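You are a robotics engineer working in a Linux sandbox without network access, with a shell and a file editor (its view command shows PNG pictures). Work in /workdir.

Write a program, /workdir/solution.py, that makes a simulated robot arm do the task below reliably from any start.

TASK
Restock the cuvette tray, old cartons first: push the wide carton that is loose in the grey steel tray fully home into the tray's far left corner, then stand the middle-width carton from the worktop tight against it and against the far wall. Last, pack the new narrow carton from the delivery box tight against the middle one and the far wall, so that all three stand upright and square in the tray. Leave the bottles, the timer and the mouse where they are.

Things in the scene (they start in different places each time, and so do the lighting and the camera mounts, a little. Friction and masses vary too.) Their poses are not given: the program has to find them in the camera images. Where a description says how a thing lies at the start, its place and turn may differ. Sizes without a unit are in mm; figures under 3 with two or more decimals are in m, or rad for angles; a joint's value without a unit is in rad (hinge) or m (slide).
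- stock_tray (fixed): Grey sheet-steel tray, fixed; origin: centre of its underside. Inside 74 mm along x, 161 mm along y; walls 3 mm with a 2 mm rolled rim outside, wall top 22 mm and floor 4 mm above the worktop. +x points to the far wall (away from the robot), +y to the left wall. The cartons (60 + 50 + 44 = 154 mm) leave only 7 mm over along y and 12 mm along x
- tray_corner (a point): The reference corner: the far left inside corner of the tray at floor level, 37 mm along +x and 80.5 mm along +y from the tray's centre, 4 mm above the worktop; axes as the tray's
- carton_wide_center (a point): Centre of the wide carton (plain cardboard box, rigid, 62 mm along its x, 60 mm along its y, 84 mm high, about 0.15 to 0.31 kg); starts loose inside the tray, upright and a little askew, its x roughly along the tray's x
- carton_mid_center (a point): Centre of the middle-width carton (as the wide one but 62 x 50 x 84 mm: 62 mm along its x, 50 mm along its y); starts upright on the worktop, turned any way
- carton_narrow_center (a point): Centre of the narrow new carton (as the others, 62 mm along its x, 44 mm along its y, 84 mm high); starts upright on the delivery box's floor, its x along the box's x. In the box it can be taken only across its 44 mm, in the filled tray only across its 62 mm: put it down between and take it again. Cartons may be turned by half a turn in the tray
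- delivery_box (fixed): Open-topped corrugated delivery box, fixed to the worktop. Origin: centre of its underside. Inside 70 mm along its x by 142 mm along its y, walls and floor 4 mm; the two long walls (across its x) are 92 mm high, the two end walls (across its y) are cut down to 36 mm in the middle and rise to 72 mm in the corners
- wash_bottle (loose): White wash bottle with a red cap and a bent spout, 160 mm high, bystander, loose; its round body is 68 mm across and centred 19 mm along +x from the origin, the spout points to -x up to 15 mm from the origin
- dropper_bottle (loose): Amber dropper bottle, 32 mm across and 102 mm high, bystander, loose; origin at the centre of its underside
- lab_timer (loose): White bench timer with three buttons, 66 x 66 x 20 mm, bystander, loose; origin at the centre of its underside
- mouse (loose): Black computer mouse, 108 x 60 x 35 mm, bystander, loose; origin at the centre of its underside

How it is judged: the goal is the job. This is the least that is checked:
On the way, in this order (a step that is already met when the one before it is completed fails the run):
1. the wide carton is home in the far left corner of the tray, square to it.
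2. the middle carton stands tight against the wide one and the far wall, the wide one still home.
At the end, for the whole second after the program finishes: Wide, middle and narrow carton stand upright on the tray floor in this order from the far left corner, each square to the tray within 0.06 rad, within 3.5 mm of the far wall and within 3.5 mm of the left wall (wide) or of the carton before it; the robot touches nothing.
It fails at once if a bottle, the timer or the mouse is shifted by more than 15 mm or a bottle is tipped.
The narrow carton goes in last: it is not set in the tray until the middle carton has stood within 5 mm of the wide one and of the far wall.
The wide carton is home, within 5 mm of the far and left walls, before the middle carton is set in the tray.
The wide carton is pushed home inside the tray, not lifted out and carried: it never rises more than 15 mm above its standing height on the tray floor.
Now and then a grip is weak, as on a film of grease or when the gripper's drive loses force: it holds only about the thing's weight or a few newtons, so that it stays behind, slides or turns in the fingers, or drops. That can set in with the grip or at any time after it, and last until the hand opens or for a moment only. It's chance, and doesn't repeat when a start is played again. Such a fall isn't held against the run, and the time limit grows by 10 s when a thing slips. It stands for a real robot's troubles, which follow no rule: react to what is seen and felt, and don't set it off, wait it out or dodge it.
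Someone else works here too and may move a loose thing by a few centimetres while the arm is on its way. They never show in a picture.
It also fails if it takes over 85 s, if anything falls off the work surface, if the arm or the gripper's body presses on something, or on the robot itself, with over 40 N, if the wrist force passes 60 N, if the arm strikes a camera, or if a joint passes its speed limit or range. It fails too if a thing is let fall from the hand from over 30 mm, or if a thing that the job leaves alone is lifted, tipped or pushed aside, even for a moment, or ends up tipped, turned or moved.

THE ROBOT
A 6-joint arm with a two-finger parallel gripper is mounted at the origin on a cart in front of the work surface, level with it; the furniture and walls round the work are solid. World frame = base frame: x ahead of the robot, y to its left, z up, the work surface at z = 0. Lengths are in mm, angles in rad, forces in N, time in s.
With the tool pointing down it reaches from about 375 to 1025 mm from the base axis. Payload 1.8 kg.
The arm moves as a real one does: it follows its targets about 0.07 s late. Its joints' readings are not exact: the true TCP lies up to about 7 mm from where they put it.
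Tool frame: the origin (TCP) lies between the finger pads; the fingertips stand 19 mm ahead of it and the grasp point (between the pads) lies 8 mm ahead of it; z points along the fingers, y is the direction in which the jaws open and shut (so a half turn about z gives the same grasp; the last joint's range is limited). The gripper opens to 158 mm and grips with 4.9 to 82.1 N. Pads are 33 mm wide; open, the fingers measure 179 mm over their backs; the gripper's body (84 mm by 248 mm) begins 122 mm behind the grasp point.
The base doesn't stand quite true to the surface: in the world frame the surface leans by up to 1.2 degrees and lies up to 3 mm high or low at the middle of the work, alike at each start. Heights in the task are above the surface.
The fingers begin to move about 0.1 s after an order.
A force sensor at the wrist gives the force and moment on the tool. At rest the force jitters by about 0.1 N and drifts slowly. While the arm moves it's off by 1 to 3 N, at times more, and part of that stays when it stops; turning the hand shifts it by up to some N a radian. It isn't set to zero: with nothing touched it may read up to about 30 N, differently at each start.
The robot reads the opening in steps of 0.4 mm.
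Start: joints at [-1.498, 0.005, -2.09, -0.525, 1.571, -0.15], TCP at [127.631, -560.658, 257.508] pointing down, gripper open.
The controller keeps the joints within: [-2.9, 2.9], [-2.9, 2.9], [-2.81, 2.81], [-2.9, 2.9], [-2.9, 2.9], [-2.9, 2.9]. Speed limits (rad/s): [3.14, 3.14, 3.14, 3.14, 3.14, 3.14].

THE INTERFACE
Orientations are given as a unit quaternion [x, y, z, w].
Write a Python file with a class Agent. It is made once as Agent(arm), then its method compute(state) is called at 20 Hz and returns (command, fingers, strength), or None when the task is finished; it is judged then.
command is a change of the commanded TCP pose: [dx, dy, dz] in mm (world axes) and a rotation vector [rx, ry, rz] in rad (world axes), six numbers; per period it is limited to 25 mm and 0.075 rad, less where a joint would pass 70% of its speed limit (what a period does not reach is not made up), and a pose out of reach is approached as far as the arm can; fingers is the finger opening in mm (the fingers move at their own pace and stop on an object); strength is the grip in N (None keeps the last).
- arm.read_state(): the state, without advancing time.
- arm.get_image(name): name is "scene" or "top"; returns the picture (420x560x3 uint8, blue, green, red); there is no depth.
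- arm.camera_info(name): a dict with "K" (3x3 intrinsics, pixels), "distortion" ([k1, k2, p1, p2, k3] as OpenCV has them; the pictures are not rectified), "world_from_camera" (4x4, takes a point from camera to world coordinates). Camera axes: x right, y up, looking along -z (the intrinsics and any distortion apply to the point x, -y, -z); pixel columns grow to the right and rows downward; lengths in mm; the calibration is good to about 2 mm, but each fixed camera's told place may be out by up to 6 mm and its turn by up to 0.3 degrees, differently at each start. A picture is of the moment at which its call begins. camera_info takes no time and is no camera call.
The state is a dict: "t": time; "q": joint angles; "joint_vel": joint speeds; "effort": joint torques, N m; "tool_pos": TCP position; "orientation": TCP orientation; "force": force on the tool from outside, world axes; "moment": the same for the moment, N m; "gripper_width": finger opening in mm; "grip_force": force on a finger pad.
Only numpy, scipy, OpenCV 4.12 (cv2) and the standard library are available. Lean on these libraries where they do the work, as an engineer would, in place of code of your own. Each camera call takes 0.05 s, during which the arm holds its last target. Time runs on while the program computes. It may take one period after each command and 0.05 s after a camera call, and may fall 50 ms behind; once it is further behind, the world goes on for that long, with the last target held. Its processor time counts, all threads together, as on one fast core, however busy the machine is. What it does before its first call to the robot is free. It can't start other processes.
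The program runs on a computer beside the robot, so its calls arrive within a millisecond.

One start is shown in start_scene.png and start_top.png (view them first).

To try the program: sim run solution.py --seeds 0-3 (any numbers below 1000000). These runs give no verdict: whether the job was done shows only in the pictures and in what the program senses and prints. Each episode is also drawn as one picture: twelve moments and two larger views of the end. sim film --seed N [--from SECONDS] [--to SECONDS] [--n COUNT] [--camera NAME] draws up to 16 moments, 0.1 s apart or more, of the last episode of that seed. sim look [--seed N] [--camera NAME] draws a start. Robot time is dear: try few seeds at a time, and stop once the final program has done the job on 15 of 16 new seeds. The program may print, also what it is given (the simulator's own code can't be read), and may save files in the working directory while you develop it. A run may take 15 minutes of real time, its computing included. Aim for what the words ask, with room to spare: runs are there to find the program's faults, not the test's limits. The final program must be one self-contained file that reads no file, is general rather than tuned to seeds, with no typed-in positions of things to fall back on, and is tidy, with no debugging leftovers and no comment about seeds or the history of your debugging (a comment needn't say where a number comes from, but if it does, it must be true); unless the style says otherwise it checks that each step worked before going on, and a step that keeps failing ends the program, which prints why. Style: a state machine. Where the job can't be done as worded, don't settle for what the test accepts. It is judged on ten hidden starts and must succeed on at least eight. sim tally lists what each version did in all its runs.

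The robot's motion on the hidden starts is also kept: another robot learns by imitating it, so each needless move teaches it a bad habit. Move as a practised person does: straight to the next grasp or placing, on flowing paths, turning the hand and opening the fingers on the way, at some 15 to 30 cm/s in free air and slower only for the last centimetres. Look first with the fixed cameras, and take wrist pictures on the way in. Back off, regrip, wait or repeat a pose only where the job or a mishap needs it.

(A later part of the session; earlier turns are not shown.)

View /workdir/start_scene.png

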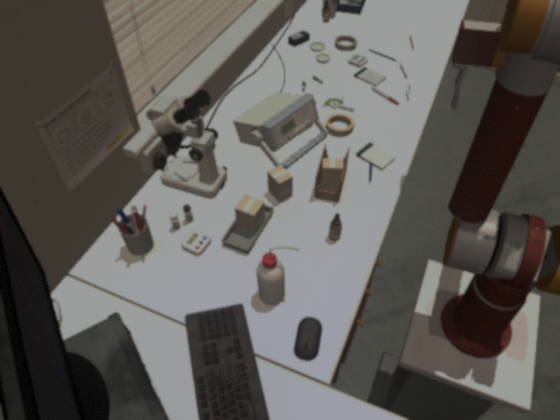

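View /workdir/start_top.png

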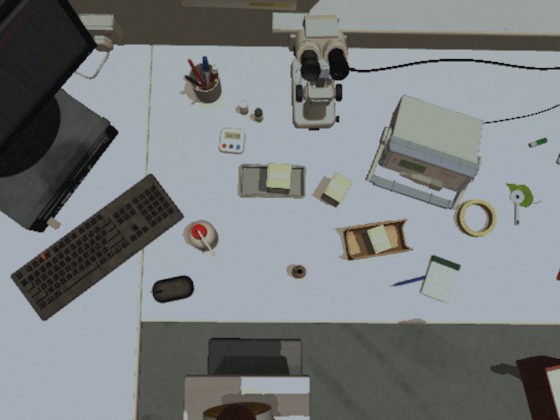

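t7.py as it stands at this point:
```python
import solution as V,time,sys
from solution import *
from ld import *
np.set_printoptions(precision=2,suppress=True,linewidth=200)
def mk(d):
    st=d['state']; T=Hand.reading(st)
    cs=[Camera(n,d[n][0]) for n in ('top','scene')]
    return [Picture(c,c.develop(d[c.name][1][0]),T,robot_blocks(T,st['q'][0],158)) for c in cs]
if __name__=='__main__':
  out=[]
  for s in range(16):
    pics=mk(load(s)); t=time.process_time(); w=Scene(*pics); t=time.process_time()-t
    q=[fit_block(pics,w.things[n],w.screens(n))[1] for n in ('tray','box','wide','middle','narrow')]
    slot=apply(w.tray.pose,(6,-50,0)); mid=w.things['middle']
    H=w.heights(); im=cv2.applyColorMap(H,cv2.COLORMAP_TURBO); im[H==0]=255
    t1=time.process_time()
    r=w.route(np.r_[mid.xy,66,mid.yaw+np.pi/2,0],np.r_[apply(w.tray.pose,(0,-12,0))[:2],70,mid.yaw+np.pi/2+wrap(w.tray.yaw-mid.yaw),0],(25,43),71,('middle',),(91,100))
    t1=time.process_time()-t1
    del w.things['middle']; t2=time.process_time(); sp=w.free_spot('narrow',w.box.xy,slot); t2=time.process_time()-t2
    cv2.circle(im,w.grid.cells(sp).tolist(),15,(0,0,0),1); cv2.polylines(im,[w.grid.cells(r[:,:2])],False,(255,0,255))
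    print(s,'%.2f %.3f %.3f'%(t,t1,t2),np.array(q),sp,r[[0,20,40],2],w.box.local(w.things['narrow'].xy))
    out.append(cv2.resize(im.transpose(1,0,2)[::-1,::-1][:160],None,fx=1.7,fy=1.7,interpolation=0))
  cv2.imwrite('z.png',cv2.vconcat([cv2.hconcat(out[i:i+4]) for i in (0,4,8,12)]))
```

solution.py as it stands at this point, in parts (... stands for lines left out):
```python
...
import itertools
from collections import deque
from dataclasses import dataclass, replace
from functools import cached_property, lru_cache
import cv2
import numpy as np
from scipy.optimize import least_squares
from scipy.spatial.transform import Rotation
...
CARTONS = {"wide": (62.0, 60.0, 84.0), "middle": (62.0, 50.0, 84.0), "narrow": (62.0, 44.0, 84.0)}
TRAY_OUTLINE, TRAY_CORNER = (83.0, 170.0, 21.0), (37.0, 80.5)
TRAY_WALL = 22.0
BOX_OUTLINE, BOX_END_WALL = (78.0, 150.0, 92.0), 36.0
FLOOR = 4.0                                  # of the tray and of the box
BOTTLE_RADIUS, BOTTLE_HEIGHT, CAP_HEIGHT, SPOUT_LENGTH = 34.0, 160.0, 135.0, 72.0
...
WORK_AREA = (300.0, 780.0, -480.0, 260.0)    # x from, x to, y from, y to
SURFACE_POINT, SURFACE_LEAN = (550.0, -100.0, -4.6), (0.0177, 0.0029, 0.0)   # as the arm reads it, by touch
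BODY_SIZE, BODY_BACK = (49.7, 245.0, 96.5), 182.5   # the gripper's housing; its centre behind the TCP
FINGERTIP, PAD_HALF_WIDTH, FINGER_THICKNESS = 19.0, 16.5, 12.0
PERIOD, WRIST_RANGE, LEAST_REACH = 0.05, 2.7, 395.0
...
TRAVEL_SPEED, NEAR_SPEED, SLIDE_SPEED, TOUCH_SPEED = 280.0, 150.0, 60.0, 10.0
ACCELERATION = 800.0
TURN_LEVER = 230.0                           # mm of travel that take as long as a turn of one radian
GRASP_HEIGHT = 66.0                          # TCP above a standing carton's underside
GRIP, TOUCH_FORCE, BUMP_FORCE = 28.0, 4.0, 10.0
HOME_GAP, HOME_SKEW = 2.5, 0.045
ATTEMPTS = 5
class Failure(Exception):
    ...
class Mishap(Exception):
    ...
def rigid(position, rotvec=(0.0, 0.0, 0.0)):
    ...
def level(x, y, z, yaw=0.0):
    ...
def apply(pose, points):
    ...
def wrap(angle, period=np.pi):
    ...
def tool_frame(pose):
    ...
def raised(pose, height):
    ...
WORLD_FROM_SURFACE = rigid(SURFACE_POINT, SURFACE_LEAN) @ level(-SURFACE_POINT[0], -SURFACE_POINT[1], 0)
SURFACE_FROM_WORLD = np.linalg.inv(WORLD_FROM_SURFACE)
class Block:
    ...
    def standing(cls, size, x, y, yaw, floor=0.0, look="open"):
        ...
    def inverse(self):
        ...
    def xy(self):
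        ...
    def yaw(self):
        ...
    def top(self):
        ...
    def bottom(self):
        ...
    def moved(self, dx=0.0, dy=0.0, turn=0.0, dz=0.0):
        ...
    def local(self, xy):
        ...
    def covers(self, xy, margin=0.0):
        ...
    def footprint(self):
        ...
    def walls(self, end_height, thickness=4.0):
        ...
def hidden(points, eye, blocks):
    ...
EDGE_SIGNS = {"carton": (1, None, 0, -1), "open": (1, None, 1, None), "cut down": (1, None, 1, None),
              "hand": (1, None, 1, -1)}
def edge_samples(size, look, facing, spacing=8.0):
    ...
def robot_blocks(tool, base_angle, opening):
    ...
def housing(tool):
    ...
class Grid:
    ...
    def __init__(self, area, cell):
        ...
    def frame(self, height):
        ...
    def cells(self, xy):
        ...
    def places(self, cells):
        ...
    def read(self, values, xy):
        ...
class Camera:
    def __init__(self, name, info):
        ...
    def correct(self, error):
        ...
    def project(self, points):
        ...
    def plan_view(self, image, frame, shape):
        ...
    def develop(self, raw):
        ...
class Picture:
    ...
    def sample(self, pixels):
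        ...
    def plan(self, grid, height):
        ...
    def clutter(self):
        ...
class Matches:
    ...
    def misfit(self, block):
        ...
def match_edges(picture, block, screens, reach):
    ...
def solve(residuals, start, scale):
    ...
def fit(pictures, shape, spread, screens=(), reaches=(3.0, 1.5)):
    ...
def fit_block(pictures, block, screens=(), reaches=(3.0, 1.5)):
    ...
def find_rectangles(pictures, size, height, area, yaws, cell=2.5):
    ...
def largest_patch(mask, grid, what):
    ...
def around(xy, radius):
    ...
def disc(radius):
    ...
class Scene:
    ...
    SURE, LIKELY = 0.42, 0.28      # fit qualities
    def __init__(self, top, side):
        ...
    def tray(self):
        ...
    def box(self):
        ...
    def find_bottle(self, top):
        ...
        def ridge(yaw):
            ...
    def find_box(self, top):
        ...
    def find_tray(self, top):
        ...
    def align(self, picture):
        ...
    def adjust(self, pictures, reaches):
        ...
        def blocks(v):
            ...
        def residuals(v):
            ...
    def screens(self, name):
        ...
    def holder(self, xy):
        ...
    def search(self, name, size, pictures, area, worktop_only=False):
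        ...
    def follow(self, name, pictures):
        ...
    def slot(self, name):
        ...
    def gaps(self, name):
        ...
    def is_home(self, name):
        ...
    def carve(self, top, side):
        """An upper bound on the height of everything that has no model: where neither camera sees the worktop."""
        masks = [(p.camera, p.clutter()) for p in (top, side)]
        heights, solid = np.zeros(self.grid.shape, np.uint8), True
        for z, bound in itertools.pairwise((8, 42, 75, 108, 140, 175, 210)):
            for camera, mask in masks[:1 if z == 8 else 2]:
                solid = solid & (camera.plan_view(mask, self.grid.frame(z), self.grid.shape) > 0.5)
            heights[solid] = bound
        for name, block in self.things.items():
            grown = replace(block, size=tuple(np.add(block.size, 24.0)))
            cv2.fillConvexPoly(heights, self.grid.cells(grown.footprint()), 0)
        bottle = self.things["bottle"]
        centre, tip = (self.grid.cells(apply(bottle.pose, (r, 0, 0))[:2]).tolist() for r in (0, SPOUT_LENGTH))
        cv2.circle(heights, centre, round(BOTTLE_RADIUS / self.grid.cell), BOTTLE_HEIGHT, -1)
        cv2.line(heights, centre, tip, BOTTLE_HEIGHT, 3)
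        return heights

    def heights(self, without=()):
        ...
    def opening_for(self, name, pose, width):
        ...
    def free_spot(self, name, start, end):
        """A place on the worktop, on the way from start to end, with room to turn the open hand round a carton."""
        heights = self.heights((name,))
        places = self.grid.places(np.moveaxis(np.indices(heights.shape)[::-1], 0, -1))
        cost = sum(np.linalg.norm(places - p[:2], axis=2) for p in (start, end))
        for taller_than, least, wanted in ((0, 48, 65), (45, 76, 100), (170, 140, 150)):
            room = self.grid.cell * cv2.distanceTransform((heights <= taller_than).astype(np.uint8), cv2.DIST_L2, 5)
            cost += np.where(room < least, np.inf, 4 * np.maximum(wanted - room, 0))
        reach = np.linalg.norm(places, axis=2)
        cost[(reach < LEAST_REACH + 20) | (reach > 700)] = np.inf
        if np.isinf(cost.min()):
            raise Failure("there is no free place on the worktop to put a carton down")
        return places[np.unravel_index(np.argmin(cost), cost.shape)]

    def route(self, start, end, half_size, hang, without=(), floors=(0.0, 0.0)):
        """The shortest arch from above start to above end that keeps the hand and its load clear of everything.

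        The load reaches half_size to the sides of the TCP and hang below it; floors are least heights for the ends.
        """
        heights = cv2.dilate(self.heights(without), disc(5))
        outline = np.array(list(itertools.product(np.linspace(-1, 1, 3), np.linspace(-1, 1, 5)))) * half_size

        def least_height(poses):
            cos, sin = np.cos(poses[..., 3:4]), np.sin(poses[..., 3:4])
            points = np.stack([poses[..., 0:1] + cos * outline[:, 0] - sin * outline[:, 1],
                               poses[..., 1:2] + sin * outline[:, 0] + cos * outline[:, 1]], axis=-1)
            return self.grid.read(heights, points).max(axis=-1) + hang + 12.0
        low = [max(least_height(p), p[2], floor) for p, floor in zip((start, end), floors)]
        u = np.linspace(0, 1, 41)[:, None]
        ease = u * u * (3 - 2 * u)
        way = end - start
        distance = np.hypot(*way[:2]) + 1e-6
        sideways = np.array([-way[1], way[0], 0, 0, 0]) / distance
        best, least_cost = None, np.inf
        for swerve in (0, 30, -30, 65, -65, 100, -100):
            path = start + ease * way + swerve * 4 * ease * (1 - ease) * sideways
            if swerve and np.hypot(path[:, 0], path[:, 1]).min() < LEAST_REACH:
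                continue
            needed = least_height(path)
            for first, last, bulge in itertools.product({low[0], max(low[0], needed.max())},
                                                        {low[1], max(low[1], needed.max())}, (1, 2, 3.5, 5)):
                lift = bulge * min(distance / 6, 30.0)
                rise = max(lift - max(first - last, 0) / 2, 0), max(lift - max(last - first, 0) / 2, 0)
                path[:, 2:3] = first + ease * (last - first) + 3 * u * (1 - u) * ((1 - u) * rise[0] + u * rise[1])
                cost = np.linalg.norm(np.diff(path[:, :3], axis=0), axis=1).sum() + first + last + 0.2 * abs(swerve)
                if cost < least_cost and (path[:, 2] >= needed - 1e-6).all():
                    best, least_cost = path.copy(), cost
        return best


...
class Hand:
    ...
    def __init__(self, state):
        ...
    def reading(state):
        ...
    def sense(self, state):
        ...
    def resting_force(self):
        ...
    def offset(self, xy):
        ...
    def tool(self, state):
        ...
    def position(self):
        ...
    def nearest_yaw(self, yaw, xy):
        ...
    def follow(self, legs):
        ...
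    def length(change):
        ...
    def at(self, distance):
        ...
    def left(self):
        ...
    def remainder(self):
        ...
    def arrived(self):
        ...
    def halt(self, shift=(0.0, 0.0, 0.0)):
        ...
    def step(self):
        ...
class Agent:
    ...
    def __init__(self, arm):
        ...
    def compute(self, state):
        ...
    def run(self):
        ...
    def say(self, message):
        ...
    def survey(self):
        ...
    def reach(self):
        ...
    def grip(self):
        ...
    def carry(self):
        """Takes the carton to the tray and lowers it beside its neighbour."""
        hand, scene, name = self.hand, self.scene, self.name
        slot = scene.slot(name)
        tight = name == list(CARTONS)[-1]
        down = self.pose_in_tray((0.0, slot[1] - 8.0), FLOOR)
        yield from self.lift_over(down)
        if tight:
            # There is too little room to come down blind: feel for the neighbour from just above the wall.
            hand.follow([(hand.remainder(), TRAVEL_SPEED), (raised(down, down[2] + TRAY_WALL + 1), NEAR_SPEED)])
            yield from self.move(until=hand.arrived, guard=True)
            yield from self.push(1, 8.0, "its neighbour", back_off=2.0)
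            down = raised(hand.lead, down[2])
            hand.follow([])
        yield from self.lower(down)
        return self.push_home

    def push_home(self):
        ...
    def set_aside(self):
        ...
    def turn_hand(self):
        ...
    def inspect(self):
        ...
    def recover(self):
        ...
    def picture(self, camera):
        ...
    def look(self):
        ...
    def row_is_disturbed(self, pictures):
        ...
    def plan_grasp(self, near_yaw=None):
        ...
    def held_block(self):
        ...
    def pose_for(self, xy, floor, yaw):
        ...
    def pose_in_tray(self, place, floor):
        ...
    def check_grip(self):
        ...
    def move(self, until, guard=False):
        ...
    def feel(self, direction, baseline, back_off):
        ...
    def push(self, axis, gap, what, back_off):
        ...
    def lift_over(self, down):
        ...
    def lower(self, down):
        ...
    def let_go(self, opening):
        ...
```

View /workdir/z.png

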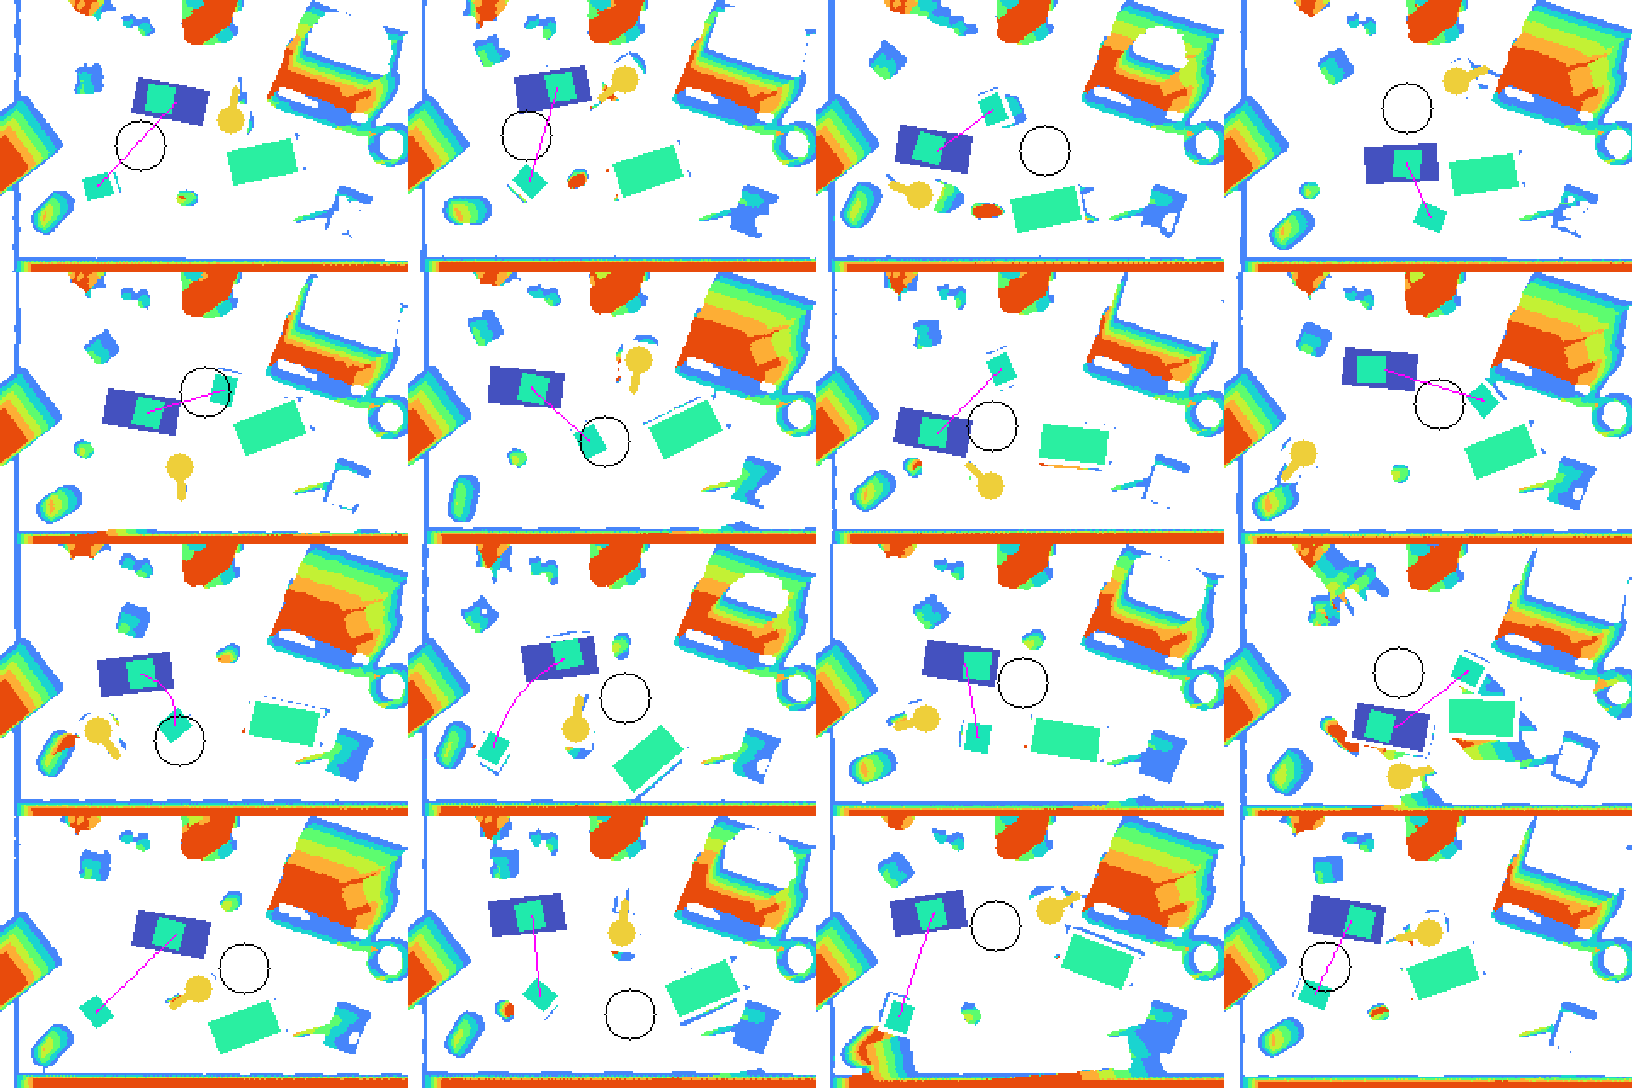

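```bash
cd /workdir; python3 - <<'E'
s=open('solution.py').read()
s=s.replace('''        for z, bound in itertools.pairwise((8, 42, 75, 108, 140, 175, 210)):
            for camera, mask in masks[:1 if z == 8 else 2]:
                solid = solid & (camera.plan_view(mask, self.grid.frame(z), self.grid.shape) > 0.5)
            heights[solid] = bound
''','''        for z, bound in ((8, 38), (45, 38), (75, 105), (110, 140), (145, 175), (180, 210)):
            for camera, mask in masks[:1 if z == 8 else 2]:
                solid = solid & (camera.plan_view(mask, self.grid.frame(z), self.grid.shape) > 0.5)
            heights[solid] = bound
        # Only the furniture, which reaches beyond the far side of the work, stands taller than the dropper bottle.
        patches = cv2.connectedComponents((heights > 105).astype(np.uint8))[1]
        furniture = np.isin(patches, patches[:, self.grid.cells((WORK_AREA[1] - 30, 0))[0]:])
        heights[~furniture] = 105
''')
s=s.replace('''return self.grid.read(heights, points).max(axis=-1) + hang + 12.0''','''return self.grid.read(heights, points).max(axis=-1) + (hang + 12.0)''')
s=s.replace('''heights = cv2.dilate(self.heights(without), disc(5))''','''heights = cv2.dilate(self.heights(without), disc(5)).astype(float)''')
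s=s.replace('''((0, 48, 65), (45, 76, 100), (170, 140, 150))''','''((0, 46, 58), (45, 74, 90), (170, 135, 145))''')
s=s.replace('''        tight = name == list(CARTONS)[-1]
        down = self.pose_in_tray((0.0, slot[1] - 8.0), FLOOR)
        yield from self.lift_over(down)
        if tight:
            # There is too little room to come down blind: feel for the neighbour from just above the wall.
            hand.follow([(hand.remainder(), TRAVEL_SPEED), (raised(down, down[2] + TRAY_WALL + 1), NEAR_SPEED)])
            yield from self.move(until=hand.arrived, guard=True)
            yield from self.push(1, 8.0, "its neighbour", back_off=2.0)
            down = raised(hand.lead, down[2])
            hand.follow([])
''','''        down = self.pose_in_tray((1.0, slot[1] - 4.0), FLOOR)
        over_wall = down[2] + TRAY_WALL + 2
        yield from self.lift_over(self.pose_in_tray((0.0, slot[1] - 30.0), FLOOR))
        hand.follow([(hand.remainder(), TRAVEL_SPEED), (raised(down, over_wall), NEAR_SPEED)])
        if name == list(CARTONS)[-1]:
            # There is too little room to come down blind: feel for the neighbour from just above the wall.
            yield from self.move(until=hand.arrived, guard=True)
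            yield from self.push(1, 4.0, "its neighbour", back_off=2.0)
            down = raised(hand.lead, down[2])
''')
open('solution.py','w').write(s)
E
sed -i 's/(0,-12,0)/(0,-34.5,0)/' t7.py; python3 t7.py; sim run dev.py --seeds 0
```

```text
0 0.83 0.014 0.002 [0.5  0.7  0.56 0.49 0.46] [ 548. -124.] [121.   181.94 172.  ] [  1.5  -12.51]
1 0.93 0.002 0.014 [0.5  0.48 0.51 0.59 0.43] [568. -20.] [188.  199.5 172. ] [0.16 9.02]
2 1.00 0.002 0.002 [0.52 0.66 0.54 0.58 0.42] [ 512. -100.] [121.  173.1 172. ] [0.31 5.57]
3 0.93 0.002 0.014 [0.57 0.71 0.52 0.59 0.48] [ 392. -148.] [172.   188.56 172.  ] [-0.01  3.01]
4 1.00 0.014 0.002 [0.56 0.69 0.53 0.68 0.48] [ 600. -164.] [121.   179.17 172.  ] [0.05 8.56]
5 0.94 0.002 0.013 [0.59 0.69 0.6  0.66 0.56] [ 540. -156.] [121.   179.73 172.  ] [-0.39 13.76]
6 1.01 0.002 0.014 [0.48 0.67 0.58 0.61 0.53] [ 516. -108.] [121.   181.94 172.  ] [ 0.52 12.31]
7 1.00 0.002 0.014 [0.58 0.67 0.54 0.59 0.54] [ 596. -188.] [188.  199.5 172. ] [-0.69 -0.97]
8 1.00 0.002 0.014 [0.6  0.71 0.55 0.6  0.5 ] [ 536. -172.] [121.   171.07 172.  ] [-0.77 -8.51]
9 1.02 0.014 0.002 [0.3  0.61 0.55 0.6  0.54] [ 520. -184.] [188.  199.5 172. ] [0.16 8.64]
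10 1.01 0.002 0.014 [0.4  0.53 0.5  0.56 0.45] [ 568. -172.] [188.   198.35 172.  ] [-0.48  7.46]
11 0.98 0.002 0.014 [0.48 0.68 0.43 0.53 0.46] [ 564. -132.] [188.  210.5 188. ] [ 0.18 -4.94]
12 0.99 0.014 0.002 [0.52 0.69 0.54 0.63 0.57] [ 544. -260.] [ 91.   195.06 172.  ] [-0.58 -7.99]
13 1.05 0.015 0.014 [0.57 0.7  0.52 0.57 0.5 ] [576. -68.] [121.   181.94 172.  ] [-0.13 -9.89]
14 0.99 0.014 0.002 [0.48 0.45 0.45 0.59 0.48] [ 640. -112.] [188.  199.5 172. ] [0.07 7.04]
15 1.01 0.014 0.002 [0.55 0.63 0.6  0.58 0.53] [528. -12.] [121.   181.94 172.  ] [-0.41 12.04]
seed 0: ran (8.98 s, 0.33 s of it while the program computed)
  peaks (forces smoothed over 0.04 s; joint_speed as a share of its limit): {'wrist_N': 8.91, 'joint_speed': 0.23}
  printed:
      0.0 s  : survey
      0.5 s  : reach
      4.2 s  wide: grip
      4.6 s  wide: push_home
      5.4 s  wide: touched the far wall, -2.9 mm from where it was expected
      6.5 s  wide: it did not meet its left-hand stop
      6.5 s  wide: recover
      7.6 s  wide: giving up: cannot find the wide carton
    log 415608 sightings [[3.1, -2.2, -15.9]]
seed 0 drawn, picture: /workdir/pics/film_22_0.png
1 run
```

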